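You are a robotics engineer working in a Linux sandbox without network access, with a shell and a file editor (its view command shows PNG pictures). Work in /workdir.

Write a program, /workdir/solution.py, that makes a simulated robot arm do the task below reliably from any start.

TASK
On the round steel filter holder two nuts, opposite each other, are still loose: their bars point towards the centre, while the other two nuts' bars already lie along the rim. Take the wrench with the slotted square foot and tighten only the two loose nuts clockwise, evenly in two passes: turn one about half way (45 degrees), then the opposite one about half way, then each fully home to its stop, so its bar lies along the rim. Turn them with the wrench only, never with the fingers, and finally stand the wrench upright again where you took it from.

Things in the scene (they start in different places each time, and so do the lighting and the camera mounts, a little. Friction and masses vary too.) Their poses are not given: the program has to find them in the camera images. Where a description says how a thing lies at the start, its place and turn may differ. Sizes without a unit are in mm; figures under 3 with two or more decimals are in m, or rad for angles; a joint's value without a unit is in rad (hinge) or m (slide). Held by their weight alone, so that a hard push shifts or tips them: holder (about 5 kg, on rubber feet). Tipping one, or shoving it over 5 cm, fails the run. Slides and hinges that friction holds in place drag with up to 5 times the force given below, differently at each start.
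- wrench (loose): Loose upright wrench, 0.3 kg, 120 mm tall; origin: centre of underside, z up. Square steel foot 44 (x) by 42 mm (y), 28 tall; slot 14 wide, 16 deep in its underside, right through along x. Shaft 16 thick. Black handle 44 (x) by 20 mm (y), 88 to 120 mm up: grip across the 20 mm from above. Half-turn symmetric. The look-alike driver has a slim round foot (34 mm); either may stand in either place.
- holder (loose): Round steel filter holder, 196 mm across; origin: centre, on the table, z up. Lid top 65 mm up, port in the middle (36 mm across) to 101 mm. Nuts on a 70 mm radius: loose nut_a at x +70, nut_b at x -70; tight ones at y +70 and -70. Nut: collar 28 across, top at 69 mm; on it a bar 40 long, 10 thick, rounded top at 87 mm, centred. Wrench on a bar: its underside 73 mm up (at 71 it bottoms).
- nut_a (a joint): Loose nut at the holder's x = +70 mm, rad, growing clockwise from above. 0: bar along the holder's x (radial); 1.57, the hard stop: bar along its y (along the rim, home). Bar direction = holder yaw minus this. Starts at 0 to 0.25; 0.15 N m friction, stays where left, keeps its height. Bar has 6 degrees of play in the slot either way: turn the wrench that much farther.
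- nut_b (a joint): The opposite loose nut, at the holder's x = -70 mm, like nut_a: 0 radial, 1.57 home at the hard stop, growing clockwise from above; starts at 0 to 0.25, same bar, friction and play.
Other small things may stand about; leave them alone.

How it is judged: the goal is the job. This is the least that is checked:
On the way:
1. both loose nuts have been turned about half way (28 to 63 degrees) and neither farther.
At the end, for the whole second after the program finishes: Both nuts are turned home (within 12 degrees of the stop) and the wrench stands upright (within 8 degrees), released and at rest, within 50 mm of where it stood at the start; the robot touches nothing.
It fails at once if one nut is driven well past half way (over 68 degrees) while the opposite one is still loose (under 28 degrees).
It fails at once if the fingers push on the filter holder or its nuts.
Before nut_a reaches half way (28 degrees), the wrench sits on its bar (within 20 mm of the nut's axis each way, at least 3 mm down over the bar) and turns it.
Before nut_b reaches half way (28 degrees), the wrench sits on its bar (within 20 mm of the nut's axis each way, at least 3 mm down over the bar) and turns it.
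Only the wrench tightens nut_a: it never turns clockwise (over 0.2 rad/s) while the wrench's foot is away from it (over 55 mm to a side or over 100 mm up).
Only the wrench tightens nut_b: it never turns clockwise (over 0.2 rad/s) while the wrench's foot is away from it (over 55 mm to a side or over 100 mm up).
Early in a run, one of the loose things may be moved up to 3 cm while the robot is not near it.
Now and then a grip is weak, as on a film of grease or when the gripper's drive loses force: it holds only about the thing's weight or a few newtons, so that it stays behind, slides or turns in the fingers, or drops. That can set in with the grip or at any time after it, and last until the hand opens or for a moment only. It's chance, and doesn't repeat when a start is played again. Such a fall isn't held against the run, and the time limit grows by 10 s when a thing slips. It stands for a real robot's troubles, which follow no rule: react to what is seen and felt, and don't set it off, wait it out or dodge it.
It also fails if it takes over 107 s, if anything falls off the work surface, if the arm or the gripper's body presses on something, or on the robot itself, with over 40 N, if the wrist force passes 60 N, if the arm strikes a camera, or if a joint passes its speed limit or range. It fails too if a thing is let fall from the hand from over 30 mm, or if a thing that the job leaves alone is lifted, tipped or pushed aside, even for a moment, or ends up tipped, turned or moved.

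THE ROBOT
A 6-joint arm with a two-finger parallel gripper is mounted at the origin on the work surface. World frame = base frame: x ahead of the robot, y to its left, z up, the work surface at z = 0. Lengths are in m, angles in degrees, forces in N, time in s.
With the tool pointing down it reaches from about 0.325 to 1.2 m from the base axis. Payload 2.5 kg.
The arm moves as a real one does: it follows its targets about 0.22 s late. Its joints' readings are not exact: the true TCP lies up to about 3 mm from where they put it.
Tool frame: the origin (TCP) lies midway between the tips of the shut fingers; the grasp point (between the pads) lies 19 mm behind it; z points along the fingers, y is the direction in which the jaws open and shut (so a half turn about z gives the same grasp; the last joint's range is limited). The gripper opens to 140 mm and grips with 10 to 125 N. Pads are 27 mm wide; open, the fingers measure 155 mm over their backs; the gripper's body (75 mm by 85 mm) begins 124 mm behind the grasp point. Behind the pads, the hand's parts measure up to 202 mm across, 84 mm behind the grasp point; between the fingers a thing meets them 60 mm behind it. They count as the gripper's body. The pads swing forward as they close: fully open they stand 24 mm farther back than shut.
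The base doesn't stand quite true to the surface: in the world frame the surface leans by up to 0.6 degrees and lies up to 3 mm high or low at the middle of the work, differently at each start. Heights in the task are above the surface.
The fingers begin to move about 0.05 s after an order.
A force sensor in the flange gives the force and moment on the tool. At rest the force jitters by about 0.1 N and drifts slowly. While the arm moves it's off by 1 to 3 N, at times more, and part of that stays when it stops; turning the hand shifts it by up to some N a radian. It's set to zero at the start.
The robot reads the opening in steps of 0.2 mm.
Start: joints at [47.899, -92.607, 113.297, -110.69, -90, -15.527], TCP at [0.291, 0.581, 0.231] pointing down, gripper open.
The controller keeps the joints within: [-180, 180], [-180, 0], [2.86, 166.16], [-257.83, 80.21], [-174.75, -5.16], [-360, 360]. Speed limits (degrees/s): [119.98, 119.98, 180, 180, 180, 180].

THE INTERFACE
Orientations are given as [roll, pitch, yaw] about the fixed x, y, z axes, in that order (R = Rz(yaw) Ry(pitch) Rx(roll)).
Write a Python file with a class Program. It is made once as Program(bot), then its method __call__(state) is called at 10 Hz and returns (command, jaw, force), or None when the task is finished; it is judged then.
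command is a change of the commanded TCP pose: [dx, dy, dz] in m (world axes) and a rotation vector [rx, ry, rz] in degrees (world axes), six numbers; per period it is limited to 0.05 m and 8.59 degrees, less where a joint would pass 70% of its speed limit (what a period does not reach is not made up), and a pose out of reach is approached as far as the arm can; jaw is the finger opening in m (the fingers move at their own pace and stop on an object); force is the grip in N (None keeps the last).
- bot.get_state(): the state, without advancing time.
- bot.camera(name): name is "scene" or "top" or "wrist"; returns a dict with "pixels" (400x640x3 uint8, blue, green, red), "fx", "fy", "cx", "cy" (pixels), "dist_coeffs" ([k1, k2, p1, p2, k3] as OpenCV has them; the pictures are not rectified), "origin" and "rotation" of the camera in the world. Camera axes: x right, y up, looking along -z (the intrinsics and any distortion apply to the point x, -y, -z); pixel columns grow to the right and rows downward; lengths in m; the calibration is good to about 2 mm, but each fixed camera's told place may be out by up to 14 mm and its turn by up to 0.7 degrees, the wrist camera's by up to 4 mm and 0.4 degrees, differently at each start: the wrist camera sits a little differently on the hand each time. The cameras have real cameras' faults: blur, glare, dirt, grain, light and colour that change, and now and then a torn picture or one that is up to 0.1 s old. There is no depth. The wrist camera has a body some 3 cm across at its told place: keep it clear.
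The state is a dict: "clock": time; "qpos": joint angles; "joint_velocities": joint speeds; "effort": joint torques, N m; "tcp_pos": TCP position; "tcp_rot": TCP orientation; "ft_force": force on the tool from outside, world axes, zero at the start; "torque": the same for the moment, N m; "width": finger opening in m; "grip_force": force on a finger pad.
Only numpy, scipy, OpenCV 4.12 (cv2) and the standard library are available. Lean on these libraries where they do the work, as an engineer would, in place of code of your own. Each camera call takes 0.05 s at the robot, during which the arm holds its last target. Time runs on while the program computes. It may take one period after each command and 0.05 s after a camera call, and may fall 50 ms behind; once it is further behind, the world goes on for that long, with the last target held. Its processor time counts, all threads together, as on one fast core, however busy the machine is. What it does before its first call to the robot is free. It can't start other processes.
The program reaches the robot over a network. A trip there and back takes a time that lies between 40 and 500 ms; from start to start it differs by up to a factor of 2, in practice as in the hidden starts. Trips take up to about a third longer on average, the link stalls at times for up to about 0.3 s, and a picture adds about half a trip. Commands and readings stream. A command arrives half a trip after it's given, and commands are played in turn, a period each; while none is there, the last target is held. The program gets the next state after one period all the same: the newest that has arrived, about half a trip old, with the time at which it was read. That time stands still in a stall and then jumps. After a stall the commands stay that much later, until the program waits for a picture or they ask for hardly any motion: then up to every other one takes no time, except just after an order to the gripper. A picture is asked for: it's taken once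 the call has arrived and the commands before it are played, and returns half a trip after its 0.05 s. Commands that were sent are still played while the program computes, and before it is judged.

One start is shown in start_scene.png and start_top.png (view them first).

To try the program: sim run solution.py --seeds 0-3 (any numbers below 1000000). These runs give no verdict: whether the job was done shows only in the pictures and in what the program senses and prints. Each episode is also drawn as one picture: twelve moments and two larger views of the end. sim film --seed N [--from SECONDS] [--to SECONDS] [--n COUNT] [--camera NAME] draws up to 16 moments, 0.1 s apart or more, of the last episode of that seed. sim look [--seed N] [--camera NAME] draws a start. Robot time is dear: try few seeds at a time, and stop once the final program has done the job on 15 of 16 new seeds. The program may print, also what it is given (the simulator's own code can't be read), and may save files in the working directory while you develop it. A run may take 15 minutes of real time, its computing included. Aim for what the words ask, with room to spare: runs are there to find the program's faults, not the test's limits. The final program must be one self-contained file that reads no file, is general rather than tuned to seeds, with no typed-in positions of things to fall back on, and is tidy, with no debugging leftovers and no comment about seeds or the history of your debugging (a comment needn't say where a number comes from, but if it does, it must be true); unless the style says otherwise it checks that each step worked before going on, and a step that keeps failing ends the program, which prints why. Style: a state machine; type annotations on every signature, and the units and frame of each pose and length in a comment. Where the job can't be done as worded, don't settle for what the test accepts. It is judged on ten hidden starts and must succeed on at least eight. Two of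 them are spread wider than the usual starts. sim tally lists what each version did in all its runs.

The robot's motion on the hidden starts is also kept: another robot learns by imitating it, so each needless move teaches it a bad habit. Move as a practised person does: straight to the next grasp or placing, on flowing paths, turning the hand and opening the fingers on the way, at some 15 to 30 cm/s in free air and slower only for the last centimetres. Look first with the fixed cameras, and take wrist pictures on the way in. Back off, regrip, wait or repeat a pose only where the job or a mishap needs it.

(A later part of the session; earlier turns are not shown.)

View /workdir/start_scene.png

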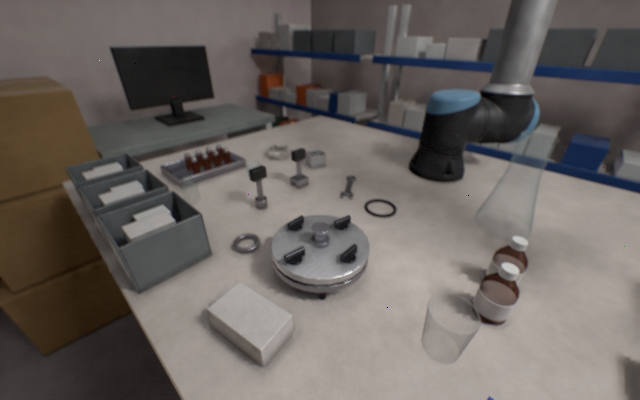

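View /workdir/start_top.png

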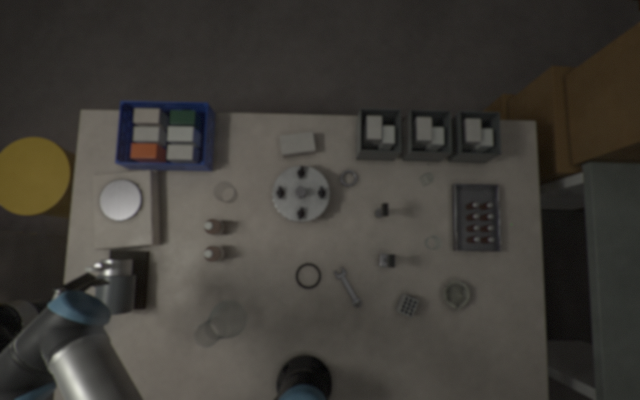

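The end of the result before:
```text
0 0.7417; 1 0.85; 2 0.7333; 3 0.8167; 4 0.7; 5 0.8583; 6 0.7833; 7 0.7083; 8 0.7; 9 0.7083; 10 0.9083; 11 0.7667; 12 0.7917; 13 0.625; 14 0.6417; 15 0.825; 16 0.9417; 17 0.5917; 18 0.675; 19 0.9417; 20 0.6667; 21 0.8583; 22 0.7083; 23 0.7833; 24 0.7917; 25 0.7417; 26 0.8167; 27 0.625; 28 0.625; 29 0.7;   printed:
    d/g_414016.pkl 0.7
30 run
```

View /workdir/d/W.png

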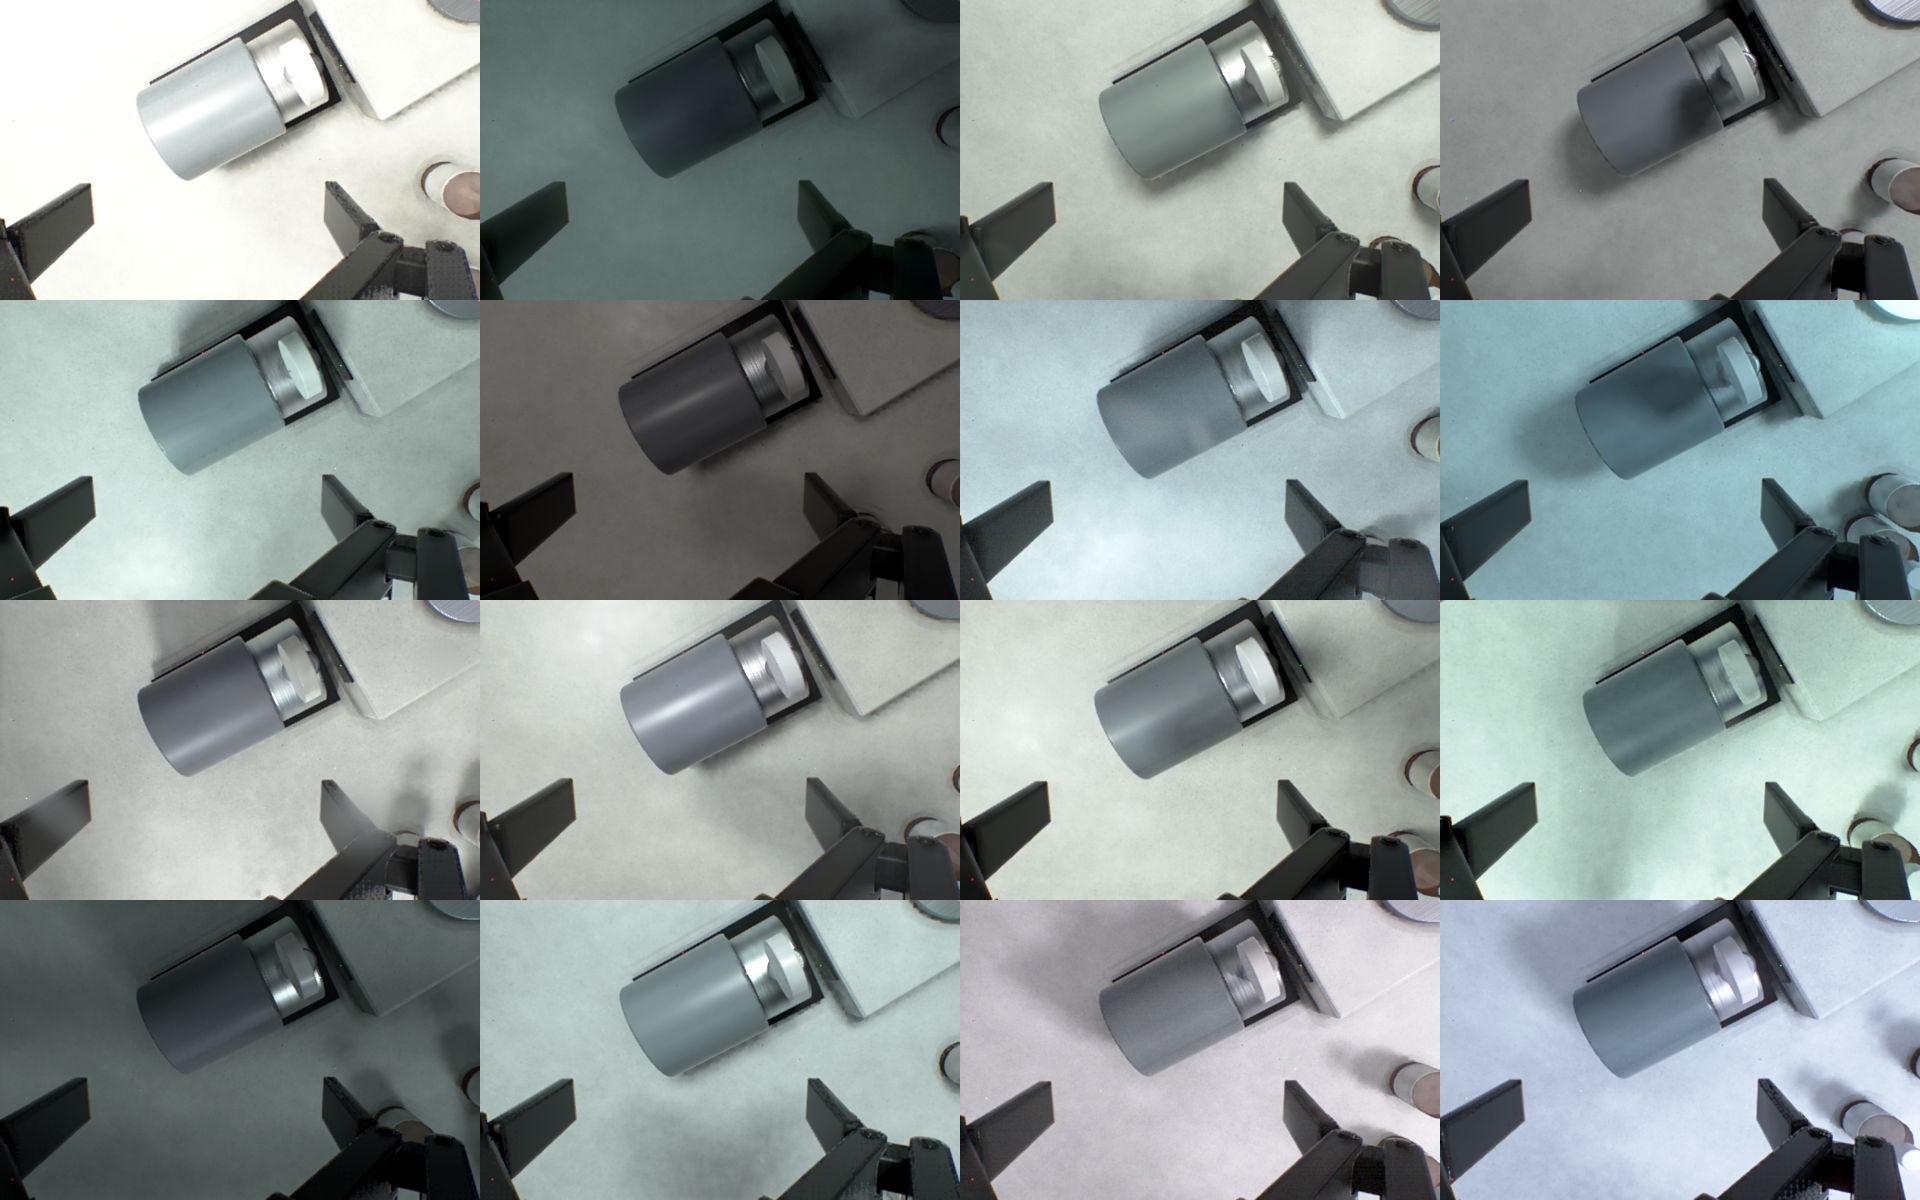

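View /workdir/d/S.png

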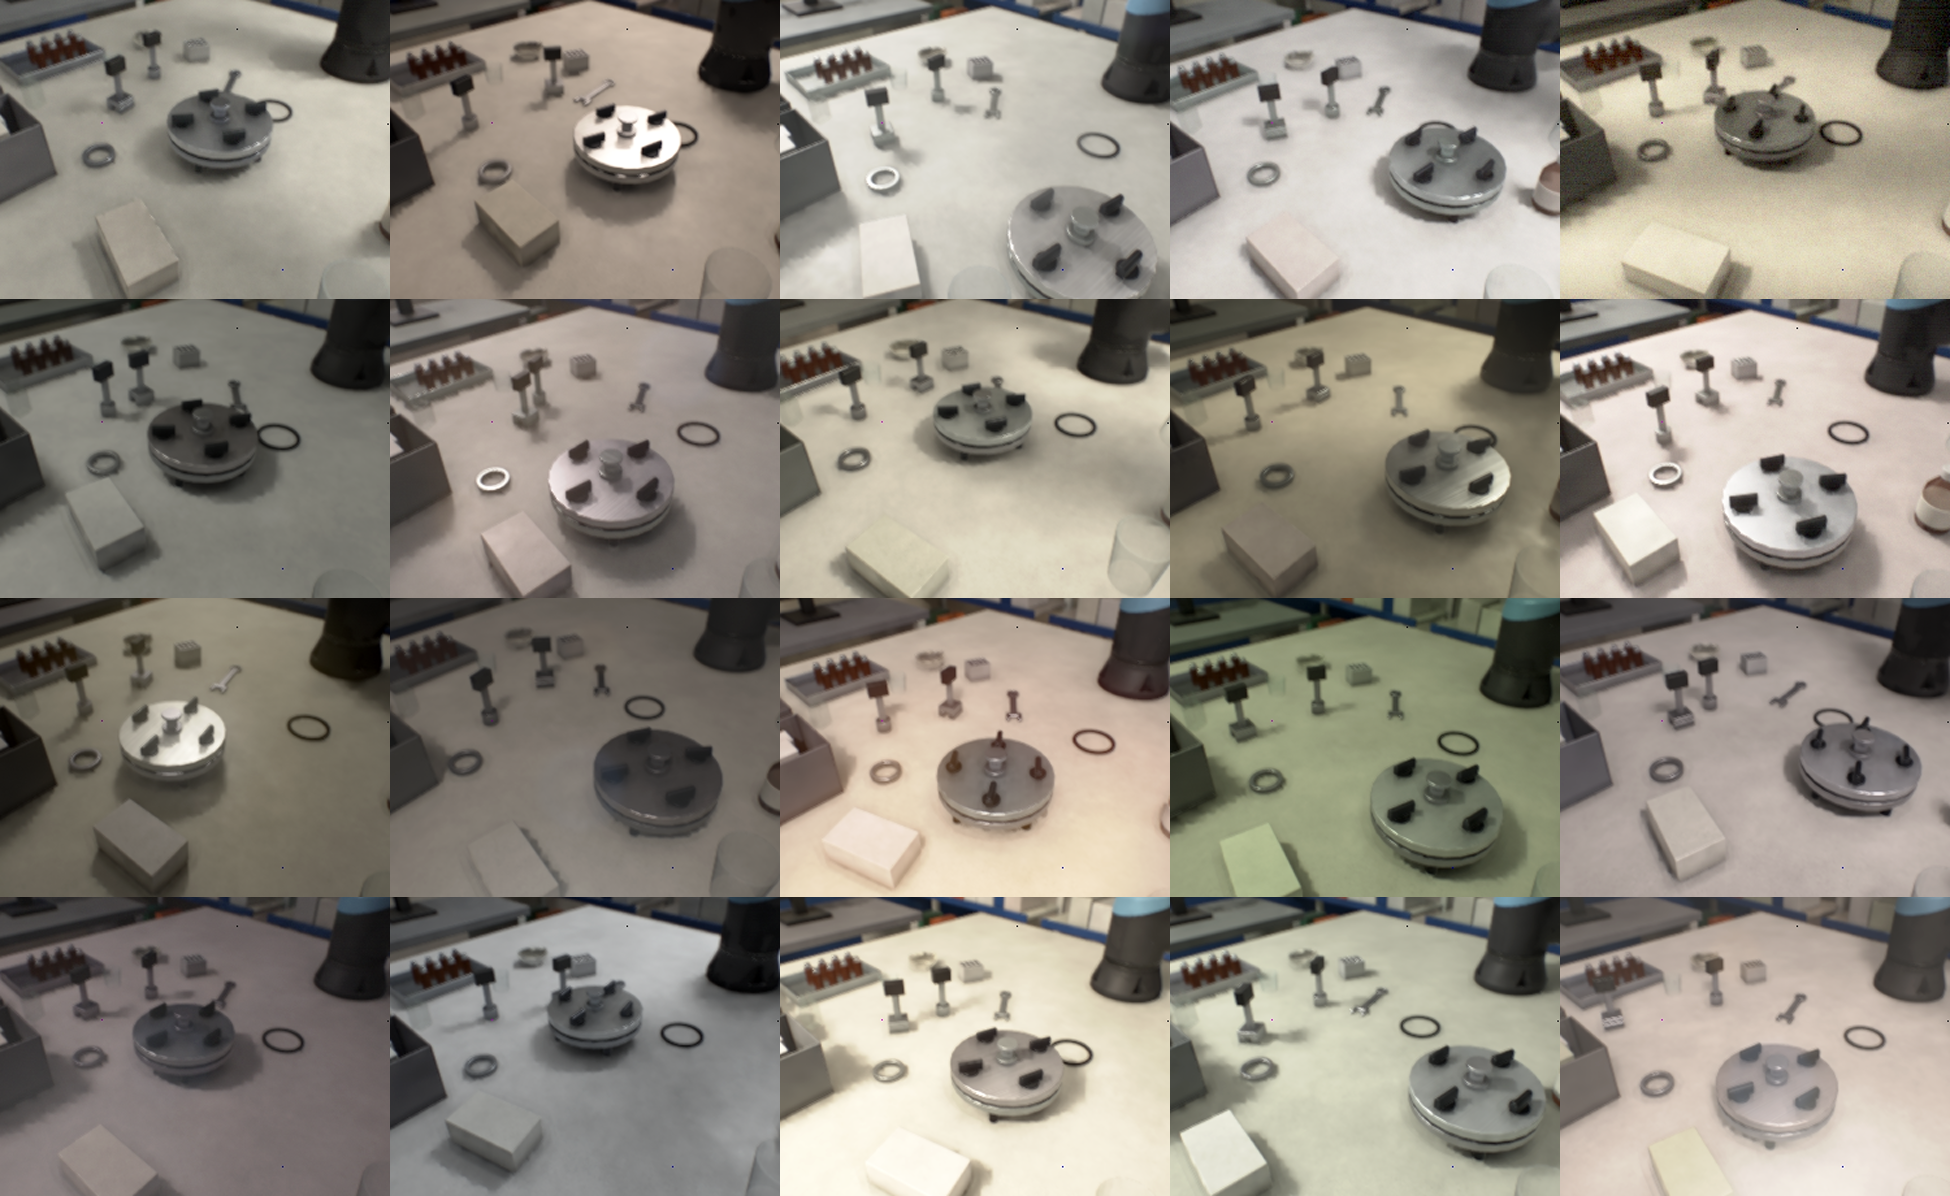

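```bash
cd /workdir; cat > v0.py <<'E'
import cv2, numpy as np
from scipy.spatial.transform import Rotation as Rot
class View:
    def __init__(s,shot):
        s.f=np.array([shot['fx'],shot['fy']]); s.c=np.array([shot['cx'],shot['cy']]); s.k=np.asarray(shot['dist_coeffs'])
        s.o=np.array(shot['origin']); s.R=Rot.from_euler('xyz',shot['rotation'],degrees=True).as_matrix()*[1,-1,-1]
        s.px=shot['pixels']
        s.log=np.log(cv2.GaussianBlur(cv2.cvtColor(s.px,cv2.COLOR_BGR2GRAY).astype(np.float32),(0,0),0.8)+12)
    def project(s,p):
        q=(p-s.o)@s.R; xy=q[...,:2]/np.maximum(q[...,2:],1e-3); r=np.minimum((xy**2).sum(-1,keepdims=True),4)
        return xy*(1+r*(s.k[0]+r*s.k[1]))*s.f+s.c
xs=np.arange(.25,.95,.004); ys=np.arange(-.6,.5,.004)
def plan(v,img,z):
    X,Y=np.meshgrid(xs,ys); uv=v.project(np.dstack([X,Y,X*0+z])).astype(np.float32)
    return cv2.remap(img,uv,None,cv2.INTER_LINEAR,borderMode=cv2.BORDER_REPLICATE)
def shift(a,dx,dy): return cv2.warpAffine(a,np.float32([[1,0,-dx/.004],[0,1,-dy/.004]]),a.shape[::-1],borderMode=cv2.BORDER_REPLICATE)
def spots(p,r):
    p=cv2.GaussianBlur(p,(0,0),1.2)
    return np.mean([np.tanh((shift(p,r*np.cos(a),r*np.sin(a))-p)/.5) for a in np.arange(12)*np.pi/6],0)
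def holder_map(v):
    d=spots(plan(v,v.log,.076),.024); d=np.sqrt(np.maximum(d,0))
    n=np.max([np.mean([shift(d,.07*np.cos(a+k*np.pi/2),.07*np.sin(a+k*np.pi/2)) for k in range(4)],0) for a in np.arange(10)*np.pi/20],0)
    p=plan(v,v.log,.063); gx=cv2.Sobel(p,-1,1,0)/8; gy=cv2.Sobel(p,-1,0,1)/8; m=gx**2+gy**2+.015**2
    c,s=(gx**2-gy**2)/m,2*gx*gy/m
    X,Y=np.meshgrid(*[np.arange(-28,29)*.004]*2); w=np.exp(-.5*((np.hypot(X,Y)-.098)/.003)**2); w/=w.sum(); a=2*np.arctan2(Y,X)
    return n+.6*(cv2.filter2D(c,-1,w*np.cos(a))+cv2.filter2D(s,-1,w*np.sin(a)))
def at(m):
    i,j=np.unravel_index(m.argmax(),m.shape); return np.array([xs[j],ys[i]]),m[i,j]
def coarse(top,sc,verbose=False):
    X,Y=np.meshgrid(xs,ys)
    a,b=holder_map(top),holder_map(sc)
    m=a+cv2.dilate(b,np.ones((25,25),np.uint8)); pa,s=at(m)
    D=np.hypot(X-pa[0],Y-pa[1]); pb,sb=at(b*(D<.07)); s2=at(m*(D>.07))[1]
    h=(pa+pb)/2; top.o[:2]+=h-pa; sc.o[:2]+=h-pb
    a=np.maximum(spots(plan(top,top.log,.11),.032),0); b=np.maximum(spots(plan(sc,sc.log,.104),.05),0)
    m=np.sqrt(a*cv2.dilate(b,np.ones((5,5),np.uint8)))*(np.hypot(X-h[0],Y-h[1])>.11); out=[]
    for i in range(5):
        p,q=at(m); out.append((p,q)); m=m*(np.hypot(X-p[0],Y-p[1])>.04)
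    if verbose: print(h.round(3),(pa-pb).round(3),'%.2f %.2f %.2f'%(s,sb,s2),' '.join('(%.2f %.2f) %.2f'%(*p,q) for p,q in out))
    return h,out
if __name__=='__main__':
    import pickle,time
    T=[]
    for i in range(30):
        o=pickle.load(open(f'd/s{i}.pkl','rb')); t=time.time(); print(i,end=' ')
        top=View(o['top']); h,out=coarse(top,View(o['scene']),1)
        im=top.px.copy(); cv2.circle(im,tuple(top.project(np.r_[h,.065]).astype(int)),30,(0,255,0))
        for k,(p,q) in enumerate(out): cv2.circle(im,tuple(top.project(np.r_[p,.11]).astype(int)),12,(0,0,255) if k<2 else (255,0,0))
        T.append(im[100:340,180:500])
    print(time.time()-t)
    cv2.imwrite('d/T.png',np.vstack([np.hstack(T[i*6:i*6+6]) for i in range(5)]))
E
python3 v0.py
```

View /workdir/d/T.png

```text
0 [ 0.598 -0.05 ] [0.024 0.012] 2.34 1.29 1.79 (0.45 -0.22) 0.90 (0.59 -0.30) 0.89 (0.75 0.35) 0.79 (0.79 -0.29) 0.77 (0.81 -0.19) 0.77
1 [0.594 0.056] [-0.032  0.008] 2.54 1.31 1.84 (0.47 -0.25) 0.92 (0.81 -0.17) 0.83 (0.80 -0.21) 0.82 (0.80 -0.37) 0.80 (0.80 -0.52) 0.79
2 [ 0.6  -0.03] [ 0.004 -0.02 ] 2.70 1.38 1.66 (0.45 -0.28) 0.94 (0.62 -0.30) 0.88 (0.81 -0.20) 0.87 (0.76 0.37) 0.86 (0.87 0.38) 0.82
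3 [ 0.624 -0.106] [-0.012 -0.028] 2.55 1.39 1.92 (0.42 -0.26) 0.94 (0.81 -0.20) 0.72 (0.91 -0.27) 0.72 (0.93 -0.19) 0.72 (0.91 -0.43) 0.72
4 [ 0.562 -0.05 ] [0.    0.012] 2.32 1.19 1.90 (0.64 -0.26) 0.90 (0.49 -0.30) 0.89 (0.79 -0.29) 0.83 (0.79 -0.46) 0.80 (0.79 -0.23) 0.80
5 [0.532 0.034] [-0.004  0.004] 2.49 1.30 1.76 (0.59 -0.29) 0.93 (0.46 -0.30) 0.91 (0.83 -0.18) 0.76 (0.79 -0.20) 0.74 (0.79 -0.29) 0.72
6 [ 0.556 -0.114] [-0.012 -0.004] 2.48 1.30 1.84 (0.63 -0.32) 0.92 (0.52 -0.27) 0.91 (0.81 -0.29) 0.85 (0.81 -0.39) 0.84 (0.81 -0.19) 0.83
7 [0.604 0.154] [ 0.004 -0.012] 2.62 1.38 1.89 (0.43 -0.26) 0.94 (0.62 -0.29) 0.91 (0.90 -0.27) 0.79 (0.91 -0.44) 0.79 (0.92 -0.18) 0.78
8 [0.56  0.166] [-0.02  -0.012] 2.45 1.27 1.94 (0.61 -0.31) 0.90 (0.77 0.36) 0.90 (0.50 -0.30) 0.89 (0.81 -0.22) 0.85 (0.90 -0.28) 0.83
9 [0.628 0.026] [ 0.02  -0.004] 2.55 1.33 1.67 (0.49 -0.23) 0.89 (0.55 -0.33) 0.87 (0.81 -0.20) 0.79 (0.80 -0.36) 0.79 (0.80 -0.54) 0.77
10 [ 0.524 -0.02 ] [-0.004 -0.008] 2.48 1.30 1.83 (0.58 -0.27) 0.90 (0.43 -0.33) 0.89 (0.75 0.36) 0.86 (0.80 -0.37) 0.84 (0.80 -0.22) 0.83
11 [0.49 0.02] [-0.016  0.   ] 2.38 1.36 1.79 (0.64 -0.28) 0.89 (0.79 -0.22) 0.78 (0.79 -0.39) 0.77 (0.80 -0.18) 0.74 (0.74 0.36) 0.73
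12 [0.614 0.21 ] [-0.008  0.004] 2.63 1.26 1.81 (0.45 -0.30) 0.90 (0.65 -0.25) 0.89 (0.91 -0.44) 0.83 (0.80 -0.22) 0.81 (0.90 -0.28) 0.79
13 [0.514 0.12 ] [0.016 0.   ] 2.71 1.32 1.81 (0.46 -0.21) 0.92 (0.60 -0.25) 0.91 (0.81 -0.20) 0.81 (0.80 -0.37) 0.79 (0.80 -0.53) 0.75
14 [ 0.52  -0.058] [-0.012 -0.004] 2.47 1.32 1.85 (0.49 -0.25) 0.88 (0.62 -0.29) 0.87 (0.78 0.37) 0.82 (0.91 -0.26) 0.78 (0.91 -0.43) 0.78
15 [ 0.552 -0.024] [-0.012 -0.008] 2.55 1.34 1.87 (0.49 -0.27) 0.88 (0.59 -0.27) 0.88 (0.81 -0.20) 0.79 (0.81 -0.36) 0.76 (0.90 -0.26) 0.70
16 [0.622 0.054] [-0.024 -0.028] 2.43 1.26 1.82 (0.55 -0.25) 0.82 (0.78 0.36) 0.81 (0.47 -0.30) 0.79 (0.80 -0.23) 0.73 (0.86 0.37) 0.72
17 [ 0.48 -0.06] [-0.028  0.008] 2.56 1.36 1.84 (0.60 -0.32) 0.93 (0.75 0.36) 0.88 (0.80 -0.53) 0.87 (0.80 -0.37) 0.86 (0.80 -0.22) 0.83
18 [0.538 0.12 ] [-0.008 -0.008] 2.44 1.27 1.84 (0.65 -0.29) 0.89 (0.81 -0.21) 0.88 (0.81 -0.37) 0.87 (0.80 -0.53) 0.86 (0.46 -0.29) 0.85
19 [0.638 0.108] [0.016 0.008] 2.64 1.38 1.75 (0.63 -0.23) 0.89 (0.45 -0.29) 0.85 (0.75 0.36) 0.84 (0.79 0.37) 0.80 (0.91 -0.26) 0.77
20 [ 0.588 -0.082] [ 0.004 -0.004] 2.45 1.30 1.94 (0.62 -0.34) 0.91 (0.80 -0.23) 0.88 (0.75 0.35) 0.88 (0.90 -0.29) 0.86 (0.44 -0.35) 0.86
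21 [0.566 0.126] [0.024 0.02 ] 2.38 1.18 1.74 (0.61 -0.25) 0.92 (0.42 -0.28) 0.88 (0.92 -0.19) 0.73 (0.75 0.37) 0.71 (0.79 0.37) 0.71
22 [0.602 0.042] [ 0.   -0.02] 2.58 1.35 1.80 (0.61 -0.29) 0.89 (0.46 -0.23) 0.89 (0.91 -0.18) 0.83 (0.91 -0.35) 0.82 (0.80 -0.18) 0.79
23 [0.574 0.128] [ 0.008 -0.016] 2.76 1.41 1.88 (0.46 -0.28) 0.92 (0.65 -0.32) 0.89 (0.89 -0.45) 0.74 (0.90 -0.29) 0.73 (0.91 -0.20) 0.70
24 [0.478 0.126] [-0.016  0.004] 2.78 1.34 1.91 (0.49 -0.25) 0.94 (0.58 -0.24) 0.92 (0.79 -0.19) 0.86 (0.79 -0.36) 0.82 (0.79 -0.26) 0.73
25 [ 0.552 -0.072] [-0.012 -0.008] 2.29 1.19 1.73 (0.45 -0.31) 0.85 (0.61 -0.34) 0.74 (0.76 0.35) 0.73 (0.89 -0.44) 0.70 (0.79 -0.60) 0.69
26 [ 0.474 -0.1  ] [-0.04  -0.024] 2.40 1.28 1.87 (0.59 -0.31) 0.92 (0.43 -0.24) 0.92 (0.80 -0.36) 0.89 (0.80 -0.18) 0.86 (0.79 -0.52) 0.85
27 [0.572 0.038] [-0.004 -0.02 ] 2.60 1.37 1.79 (0.47 -0.24) 0.93 (0.59 -0.26) 0.89 (0.91 -0.27) 0.77 (0.93 -0.18) 0.74 (0.91 -0.44) 0.73
28 [0.52  0.194] [-0.012 -0.004] 2.62 1.37 1.81 (0.64 -0.25) 0.89 (0.45 -0.26) 0.88 (0.81 -0.17) 0.76 (0.75 0.38) 0.72 (0.81 -0.21) 0.72
29 [0.62 0.04] [-0.02  0.  ] 2.48 1.19 1.72 (0.45 -0.31) 0.86 (0.81 -0.22) 0.75 (0.91 -0.44) 0.73 (0.91 -0.26) 0.71 (0.93 -0.20) 0.70
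0.05736947059631348
```

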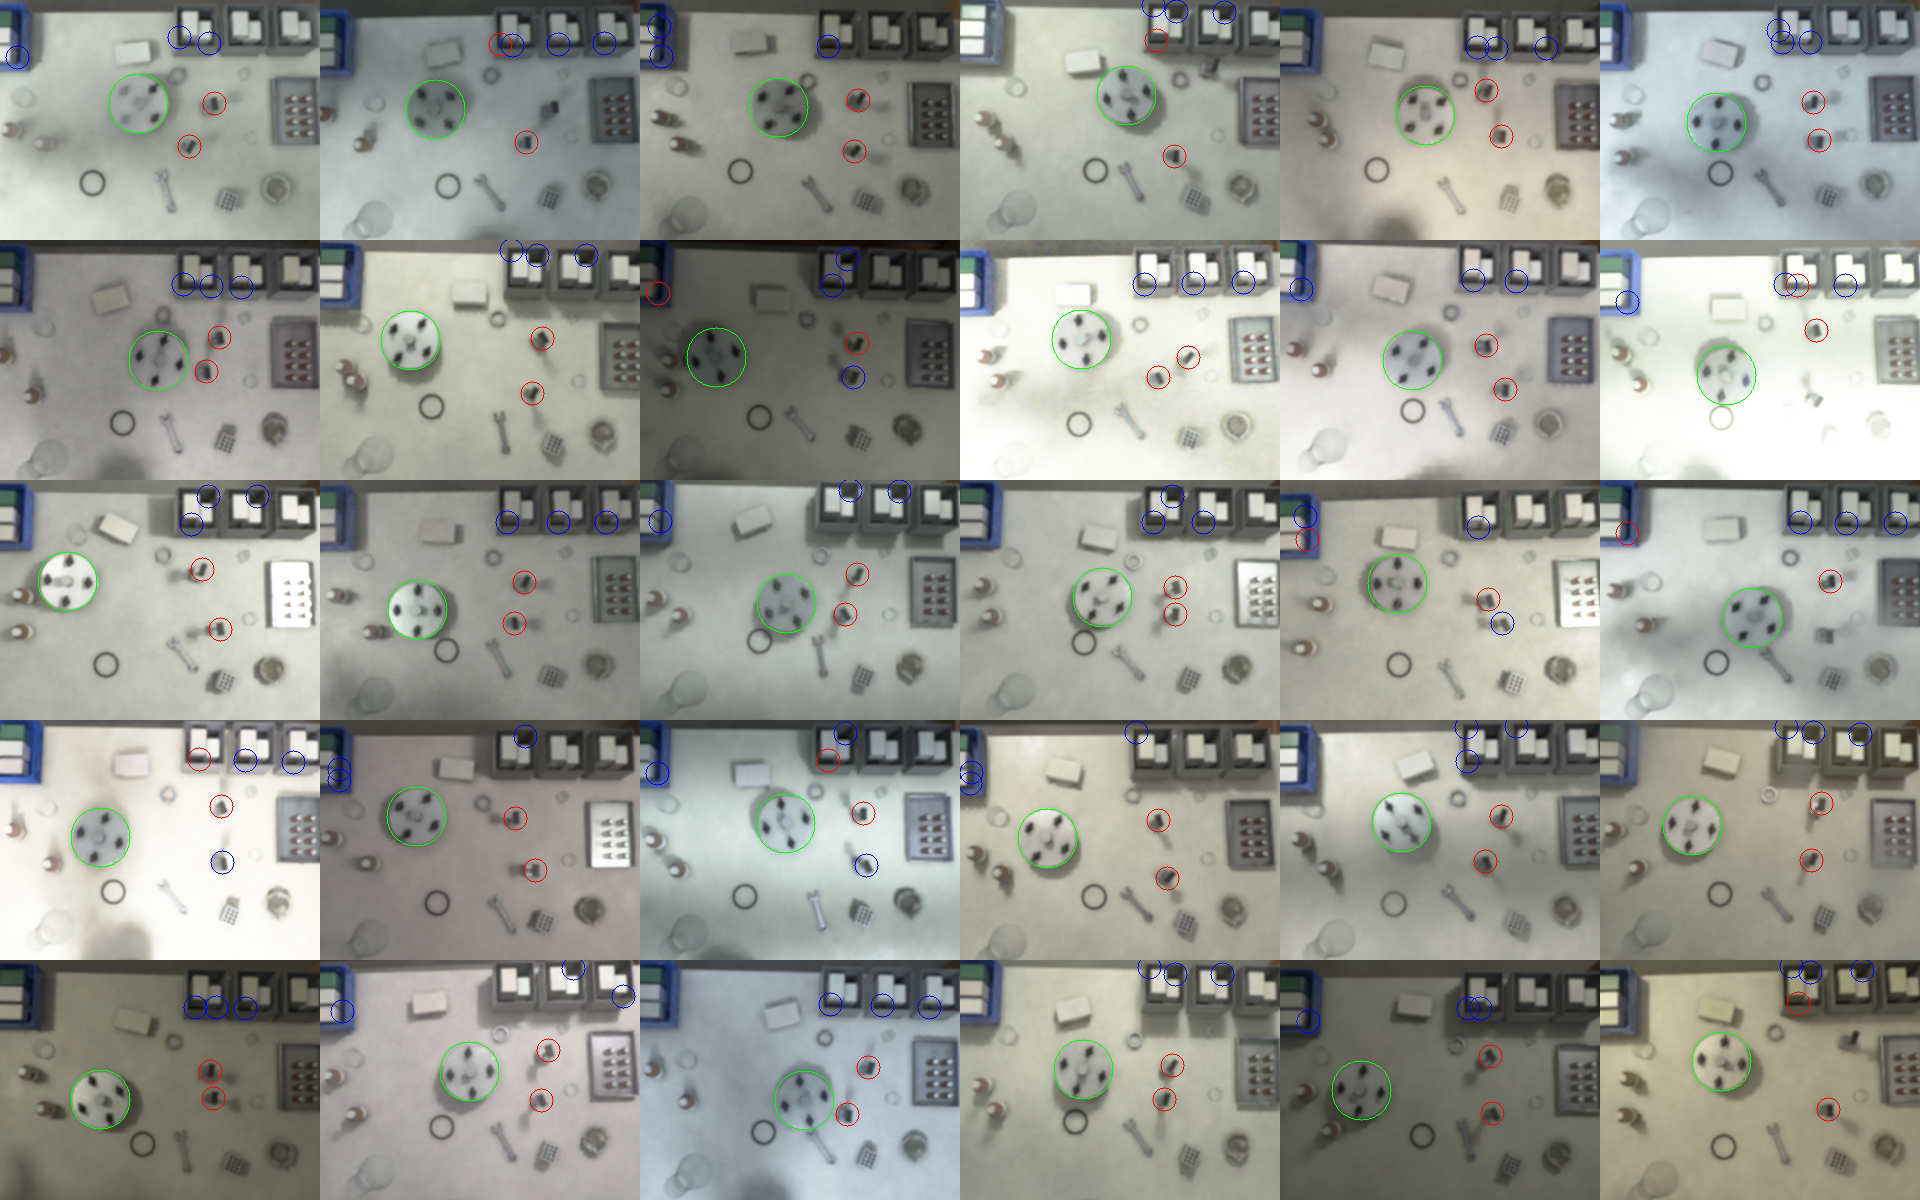

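```bash
cd /workdir; sed '/^if __name__/,$d' v0.py > ex.py; cat >> ex.py <<'E'
import pickle
class Program:
    def __init__(s,bot): s.bot=bot; s.g=s.run(); s.log=[]; s.shots=[]
    def __call__(s,st):
        s.st=st; r=next(s.g,None); s.log.append((st,s.p.copy())); return r
    def go(s,q,n):
        p0=s.p.copy()
        for i in range(1,n+1):
            u=i/n; p=p0+(q-p0)*(3*u*u-2*u**3); d=p-s.p; s.p=p
            yield [*d[:3],0,0,d[3]],s.jaw,40
    def snap(s): a=s.bot.get_state(); c=s.bot.camera('wrist'); c['st0']=a; c['st']=s.bot.get_state(); c['cmd']=s.p.copy(); s.shots.append(c)
    def run(s):
        s.p=np.r_[s.st['tcp_pos'],s.st['tcp_rot'][2]]; s.jaw=.14
        t,c=s.bot.camera('top'),s.bot.camera('scene'); s.snap()
        h,out=coarse(View(t),View(c)); out=[p for p,q in out if p[0]<.72]; m=np.mean(out,0); s.jaw=.06
        yield from s.go(np.r_[m[0],m[1]+.15,.23,0],35); s.snap(); s.snap()
        yield from s.go(np.r_[out[0]+[-.01,.0],.16,0],12); s.snap(); s.snap()
        pickle.dump((s.shots,s.log,h,out),open('d/e_%d.pkl'%(abs(c['origin'][0]*1e9)%1e6),'wb')); print('d/e_%d.pkl'%(abs(c['origin'][0]*1e9)%1e6))
E
sim run ex.py --seeds 0-3 > d/ex.log; sim run ex.py --seeds 5-8 >> d/ex.log; cat d/ex.log | head -8; python3 - <<'E'
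import re,os,pickle,cv2,numpy as np
for s,f in re.findall(r'seed (\d+):.*?(d/e_\d+.pkl)',open('d/ex.log').read(),re.S): os.rename(f,f'd/e{s}.pkl')
R=[]
for i in (0,1,2,3):
    sh,log,h,out=pickle.load(open(f'd/e{i}.pkl','rb')); R.append(np.hstack([sh[k]['pixels'] for k in (1,2,4)]))
cv2.imwrite('d/W.png',np.vstack(R))
np.set_printoptions(precision=4,suppress=True,linewidth=200)
for c in sh: print(c['st0']['clock'],c['st']['clock'],c['origin'],c['rotation'],c['st']['tcp_pos'],c['cmd'])
for st,p in log: print(st['clock'],st['tcp_pos'],p,st['ft_force'].round(1),st['torque'].round(2),st['width'])
E
```

View /workdir/d/W.png

```text
seed 0: ran (7.99 s, 0.07 s of it while the program computed)
  peaks (forces smoothed over 0.04 s; joint_speed as a share of its limit): {'wrist_N': 0.64, 'joint_speed': 0.33}
  printed:
    d/e_897657.pkl
seed 1: ran (8.26 s, 0.07 s of it while the program computed)
  peaks (forces smoothed over 0.04 s; joint_speed as a share of its limit): {'wrist_N': 0.71, 'joint_speed': 0.34}
  printed:
    d/e_436748.pkl
0.5167 0.8167 [0.3428 0.6347 0.4559] [-12.556    0.002  -26.5468] [0.2908 0.5813 0.2312] [ 0.2908  0.5814  0.2312 63.4273]
4.3917 4.7 [ 0.4838 -0.125   0.4548] [-12.5592   0.003  -89.0249] [ 0.4134 -0.1097  0.23  ] [ 0.414 -0.114  0.23   0.   ]
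4.7 4.9917 [ 0.4849 -0.1355  0.4547] [-12.5583   0.0033 -89.8748] [ 0.414  -0.1136  0.23  ] [ 0.414 -0.114  0.23   0.   ]
6.2083 6.5083 [ 0.4765 -0.2706  0.3923] [-12.565    0.0115 -89.9842] [ 0.4046 -0.2573  0.1631] [ 0.404 -0.264  0.16   0.   ]
6.5083 6.8 [ 0.4752 -0.2851  0.3855] [-12.56     0.0066 -89.9817] [ 0.4041 -0.2634  0.1603] [ 0.404 -0.264  0.16   0.   ]
0.0 [0.2908 0.5814 0.2312] [ 0.2911  0.5797  0.2312 63.2749] [0. 0. 0.] [-0.  0.  0.] 0.139946
0.9917 [0.2908 0.5813 0.2312] [ 0.2919  0.5748  0.2312 62.8297] [ 0.1 -0.3 -0.1] [-0.  0. -0.] 0.139946
1.0917 [0.2908 0.5813 0.2312] [ 0.2933  0.5669  0.2312 62.1092] [ 0.1 -0.1  0.1] [ 0.   -0.    0.01] 0.139946
1.1833 [0.2908 0.5812 0.2313] [ 0.2952  0.5562  0.2312 61.1314] [ 0.  -0.2 -0.6] [ 0.02 -0.    0.  ] 0.125918
1.2917 [0.291  0.5801 0.2312] [ 0.2976  0.5428  0.2311 59.9138] [-0.2  0.3 -0.8] [ 0.04  0.01 -0.01] 0.098864
1.3917 [0.2915 0.5771 0.2312] [ 0.3004  0.5271  0.2311 58.4744] [-0.1  0.3  0. ] [ 0.06  0.01 -0.  ] 0.07398099999999999
1.4917 [0.2925 0.5718 0.2312] [ 0.3036  0.509   0.2311 56.8309] [-0.1  0.3 -1.6] [0.05 0.02 0.  ] 0.06012
1.5917 [0.294  0.564  0.2312] [ 0.3071  0.489   0.2311 55.0009] [-0.9 -0.5  0.6] [0.06 0.02 0.01] 0.059953
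1.6917 [0.2958 0.5533 0.2312] [ 0.311   0.4671  0.231  53.0023] [1.  1.2 0.4] [0.06 0.01 0.  ] 0.059953
1.7917 [0.2984 0.5402 0.2313] [ 0.3152  0.4435  0.231  50.8528] [ 0.7 -0.9 -0.2] [0.06 0.01 0.  ] 0.059953
1.8917 [0.3013 0.5245 0.2314] [ 0.3196  0.4185  0.2309 48.5702] [ 0.5 -0.5 -2.4] [ 0.04  0.02 -0.  ] 0.059953
1.9917 [0.3046 0.5067 0.2314] [ 0.3243  0.3922  0.2309 46.1721] [ 0.1  1.  -0.6] [ 0.04  0.01 -0.  ] 0.059953
2.0917 [0.3083 0.4867 0.2315] [ 0.3291  0.3648  0.2308 43.6765] [-0.5 -0.4 -0.2] [ 0.03  0.01 -0.  ] 0.059953
2.1917 [0.3124 0.4649 0.2315] [ 0.3341  0.3366  0.2308 41.1009] [-0.2  0.7 -2.1] [0.03 0.01 0.  ] 0.059953
2.2917 [0.3167 0.4414 0.2315] [ 0.3393  0.3077  0.2307 38.4632] [ 1.4 -0.1 -0.1] [ 0.03  0.   -0.  ] 0.059953
2.375 [0.3205 0.4208 0.2315] [ 0.3445  0.2783  0.2307 35.7811] [-0.2  0.1  0.3] [ 0.02  0.01 -0.  ] 0.059953
2.4917 [0.3261 0.3903 0.2316] [ 0.3497  0.2486  0.2306 33.0724] [-0.8 -1.1 -1.4] [0.02 0.01 0.01] 0.059953
2.5917 [0.3311 0.3631 0.2315] [ 0.355   0.2188  0.2306 30.3549] [ 1.2 -0.8 -2.9] [ 0.02  0.   -0.  ] 0.059953
2.6917 [0.3362 0.335  0.2315] [ 0.3603  0.1891  0.2305 27.6462] [ 1.6 -0.6 -2.3] [ 0.  0. -0.] 0.059953
2.7917 [0.3414 0.3062 0.2314] [ 0.3655  0.1597  0.2305 24.9641] [ 0.7 -1.8 -0.3] [-0.01  0.   -0.  ] 0.059953
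2.8833 [0.3462 0.2795 0.2313] [ 0.3706  0.1308  0.2304 22.3264] [-0.  -1.4 -1.3] [-0.01 -0.   -0.01] 0.059953
2.9833 [0.3516 0.25   0.2312] [ 0.3756  0.1025  0.2304 19.7509] [ 0.5 -0.9 -1. ] [-0.02  0.   -0.01] 0.059953
3.0917 [0.3573 0.218  0.2311] [ 0.3805  0.0752  0.2303 17.2552] [-2.9 -1.7 -1.4] [-0.03 -0.   -0.02] 0.059953
3.1917 [0.3625 0.1886 0.2309] [ 0.3851  0.0489  0.2303 14.8572] [-0.9 -1.4 -1.8] [-0.03  0.01 -0.01] 0.059953
3.2917 [0.3677 0.1596 0.2308] [ 0.3896  0.0239  0.2302 12.5745] [ 0.1 -1.8 -1.6] [-0.04  0.01 -0.01] 0.059953
3.3917 [0.3727 0.131  0.2306] [ 0.3937  0.0003  0.2302 10.425 ] [-0.5 -2.9 -0.9] [-0.04 -0.   -0.01] 0.059953
3.4917 [0.3776 0.1031 0.2305] [ 0.3976 -0.0216  0.2302  8.4264] [ 0.1 -1.9  0. ] [-0.04  0.   -0.02] 0.059953
3.5917 [0.3823 0.0761 0.2304] [ 0.4012 -0.0417  0.2301  6.5964] [ 0.1 -1.   0.4] [-0.05 -0.01 -0.01] 0.059953
3.6917 [0.3868 0.0501 0.2303] [ 0.4044 -0.0597  0.2301  4.9529] [ 1. -1. -0.] [-0.05  0.   -0.01] 0.059953
3.7917 [0.391  0.0254 0.2303] [ 0.4072 -0.0755  0.2301  3.5135] [ 1.1 -0.  -0.7] [-0.04  0.01 -0.01] 0.059953
3.8917 [0.395  0.002  0.2303] [ 0.4095 -0.0888  0.23    2.296 ] [ 0.3 -1.2 -0.6] [-0.05 -0.   -0.  ] 0.059953
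3.9917 [ 0.3986 -0.0197  0.2302] [ 0.4114 -0.0995  0.23    1.3181] [ 1.3 -2.6  0. ] [-0.08 -0.01 -0.01] 0.059953
4.0833 [ 0.4017 -0.038   0.2302] [ 0.4128 -0.1074  0.23    0.5977] [-0.1 -1.4 -0.1] [-0.07  0.   -0.01] 0.059953
4.1917 [ 0.4049 -0.0574  0.2302] [ 0.4137 -0.1123  0.23    0.1524] [ 1.  -1.4 -1.2] [-0.08 -0.   -0.01] 0.059953
4.2917 [ 0.4075 -0.0731  0.2301] [ 0.414 -0.114  0.23   0.   ] [ 1.4 -2.   0. ] [-0.08  0.   -0.01] 0.059953
4.3917 [ 0.4096 -0.0863  0.2301] [ 0.4138 -0.117   0.2286  0.    ] [-0.2 -2.4 -0.7] [-0.08  0.01 -0.02] 0.059953
5.1083 [ 0.414  -0.1139  0.23  ] [ 0.4133 -0.1251  0.2248  0.    ] [ 0.2 -2.  -0.6] [-0.03  0.01 -0.01] 0.059953
5.2083 [ 0.414 -0.114  0.23 ] [ 0.4124 -0.1374  0.2191  0.    ] [ 0.1 -1.6 -1. ] [-0.02  0.01 -0.01] 0.059953
5.3 [ 0.414  -0.1142  0.2299] [ 0.4114 -0.1529  0.2119  0.    ] [ 0.4 -1.3 -1. ] [ 0.    0.01 -0.01] 0.059953
5.4083 [ 0.4139 -0.1162  0.229 ] [ 0.4102 -0.1704  0.2037  0.    ] [ 0.5 -1.4 -0.2] [ 0.05  0.01 -0.02] 0.059953
5.5 [ 0.4137 -0.1206  0.227 ] [ 0.409 -0.189  0.195  0.   ] [ 0.3 -1.5 -0.8] [ 0.06  0.   -0.01] 0.059953
5.6083 [ 0.4132 -0.1299  0.2227] [ 0.4078 -0.2076  0.1863  0.    ] [ 1.  -1.6 -0.2] [ 0.05 -0.   -0.01] 0.059953
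5.7083 [ 0.4126 -0.142   0.2171] [ 0.4066 -0.2251  0.1781  0.    ] [0.1 0.  1.5] [ 0.05 -0.01 -0.01] 0.059953
5.8083 [ 0.4118 -0.1568  0.2102] [ 0.4056 -0.2406  0.1709  0.    ] [ 0.3 -1.3 -0.1] [ 0.03 -0.01 -0.01] 0.059953
5.9083 [ 0.4108 -0.1736  0.2024] [ 0.4047 -0.2529  0.1652  0.    ] [-1.8 -1.1 -0.9] [ 0.    0.01 -0.01] 0.059953
6.0083 [ 0.4097 -0.1912  0.1941] [ 0.4042 -0.261   0.1614  0.    ] [-1.  -1.8 -1.4] [-0.02  0.01 -0.02] 0.059953
6.1083 [ 0.4085 -0.2087  0.1859] [ 0.404 -0.264  0.16   0.   ] [ 0.7 -2.1  0.6] [-0.04  0.   -0.01] 0.059953
```

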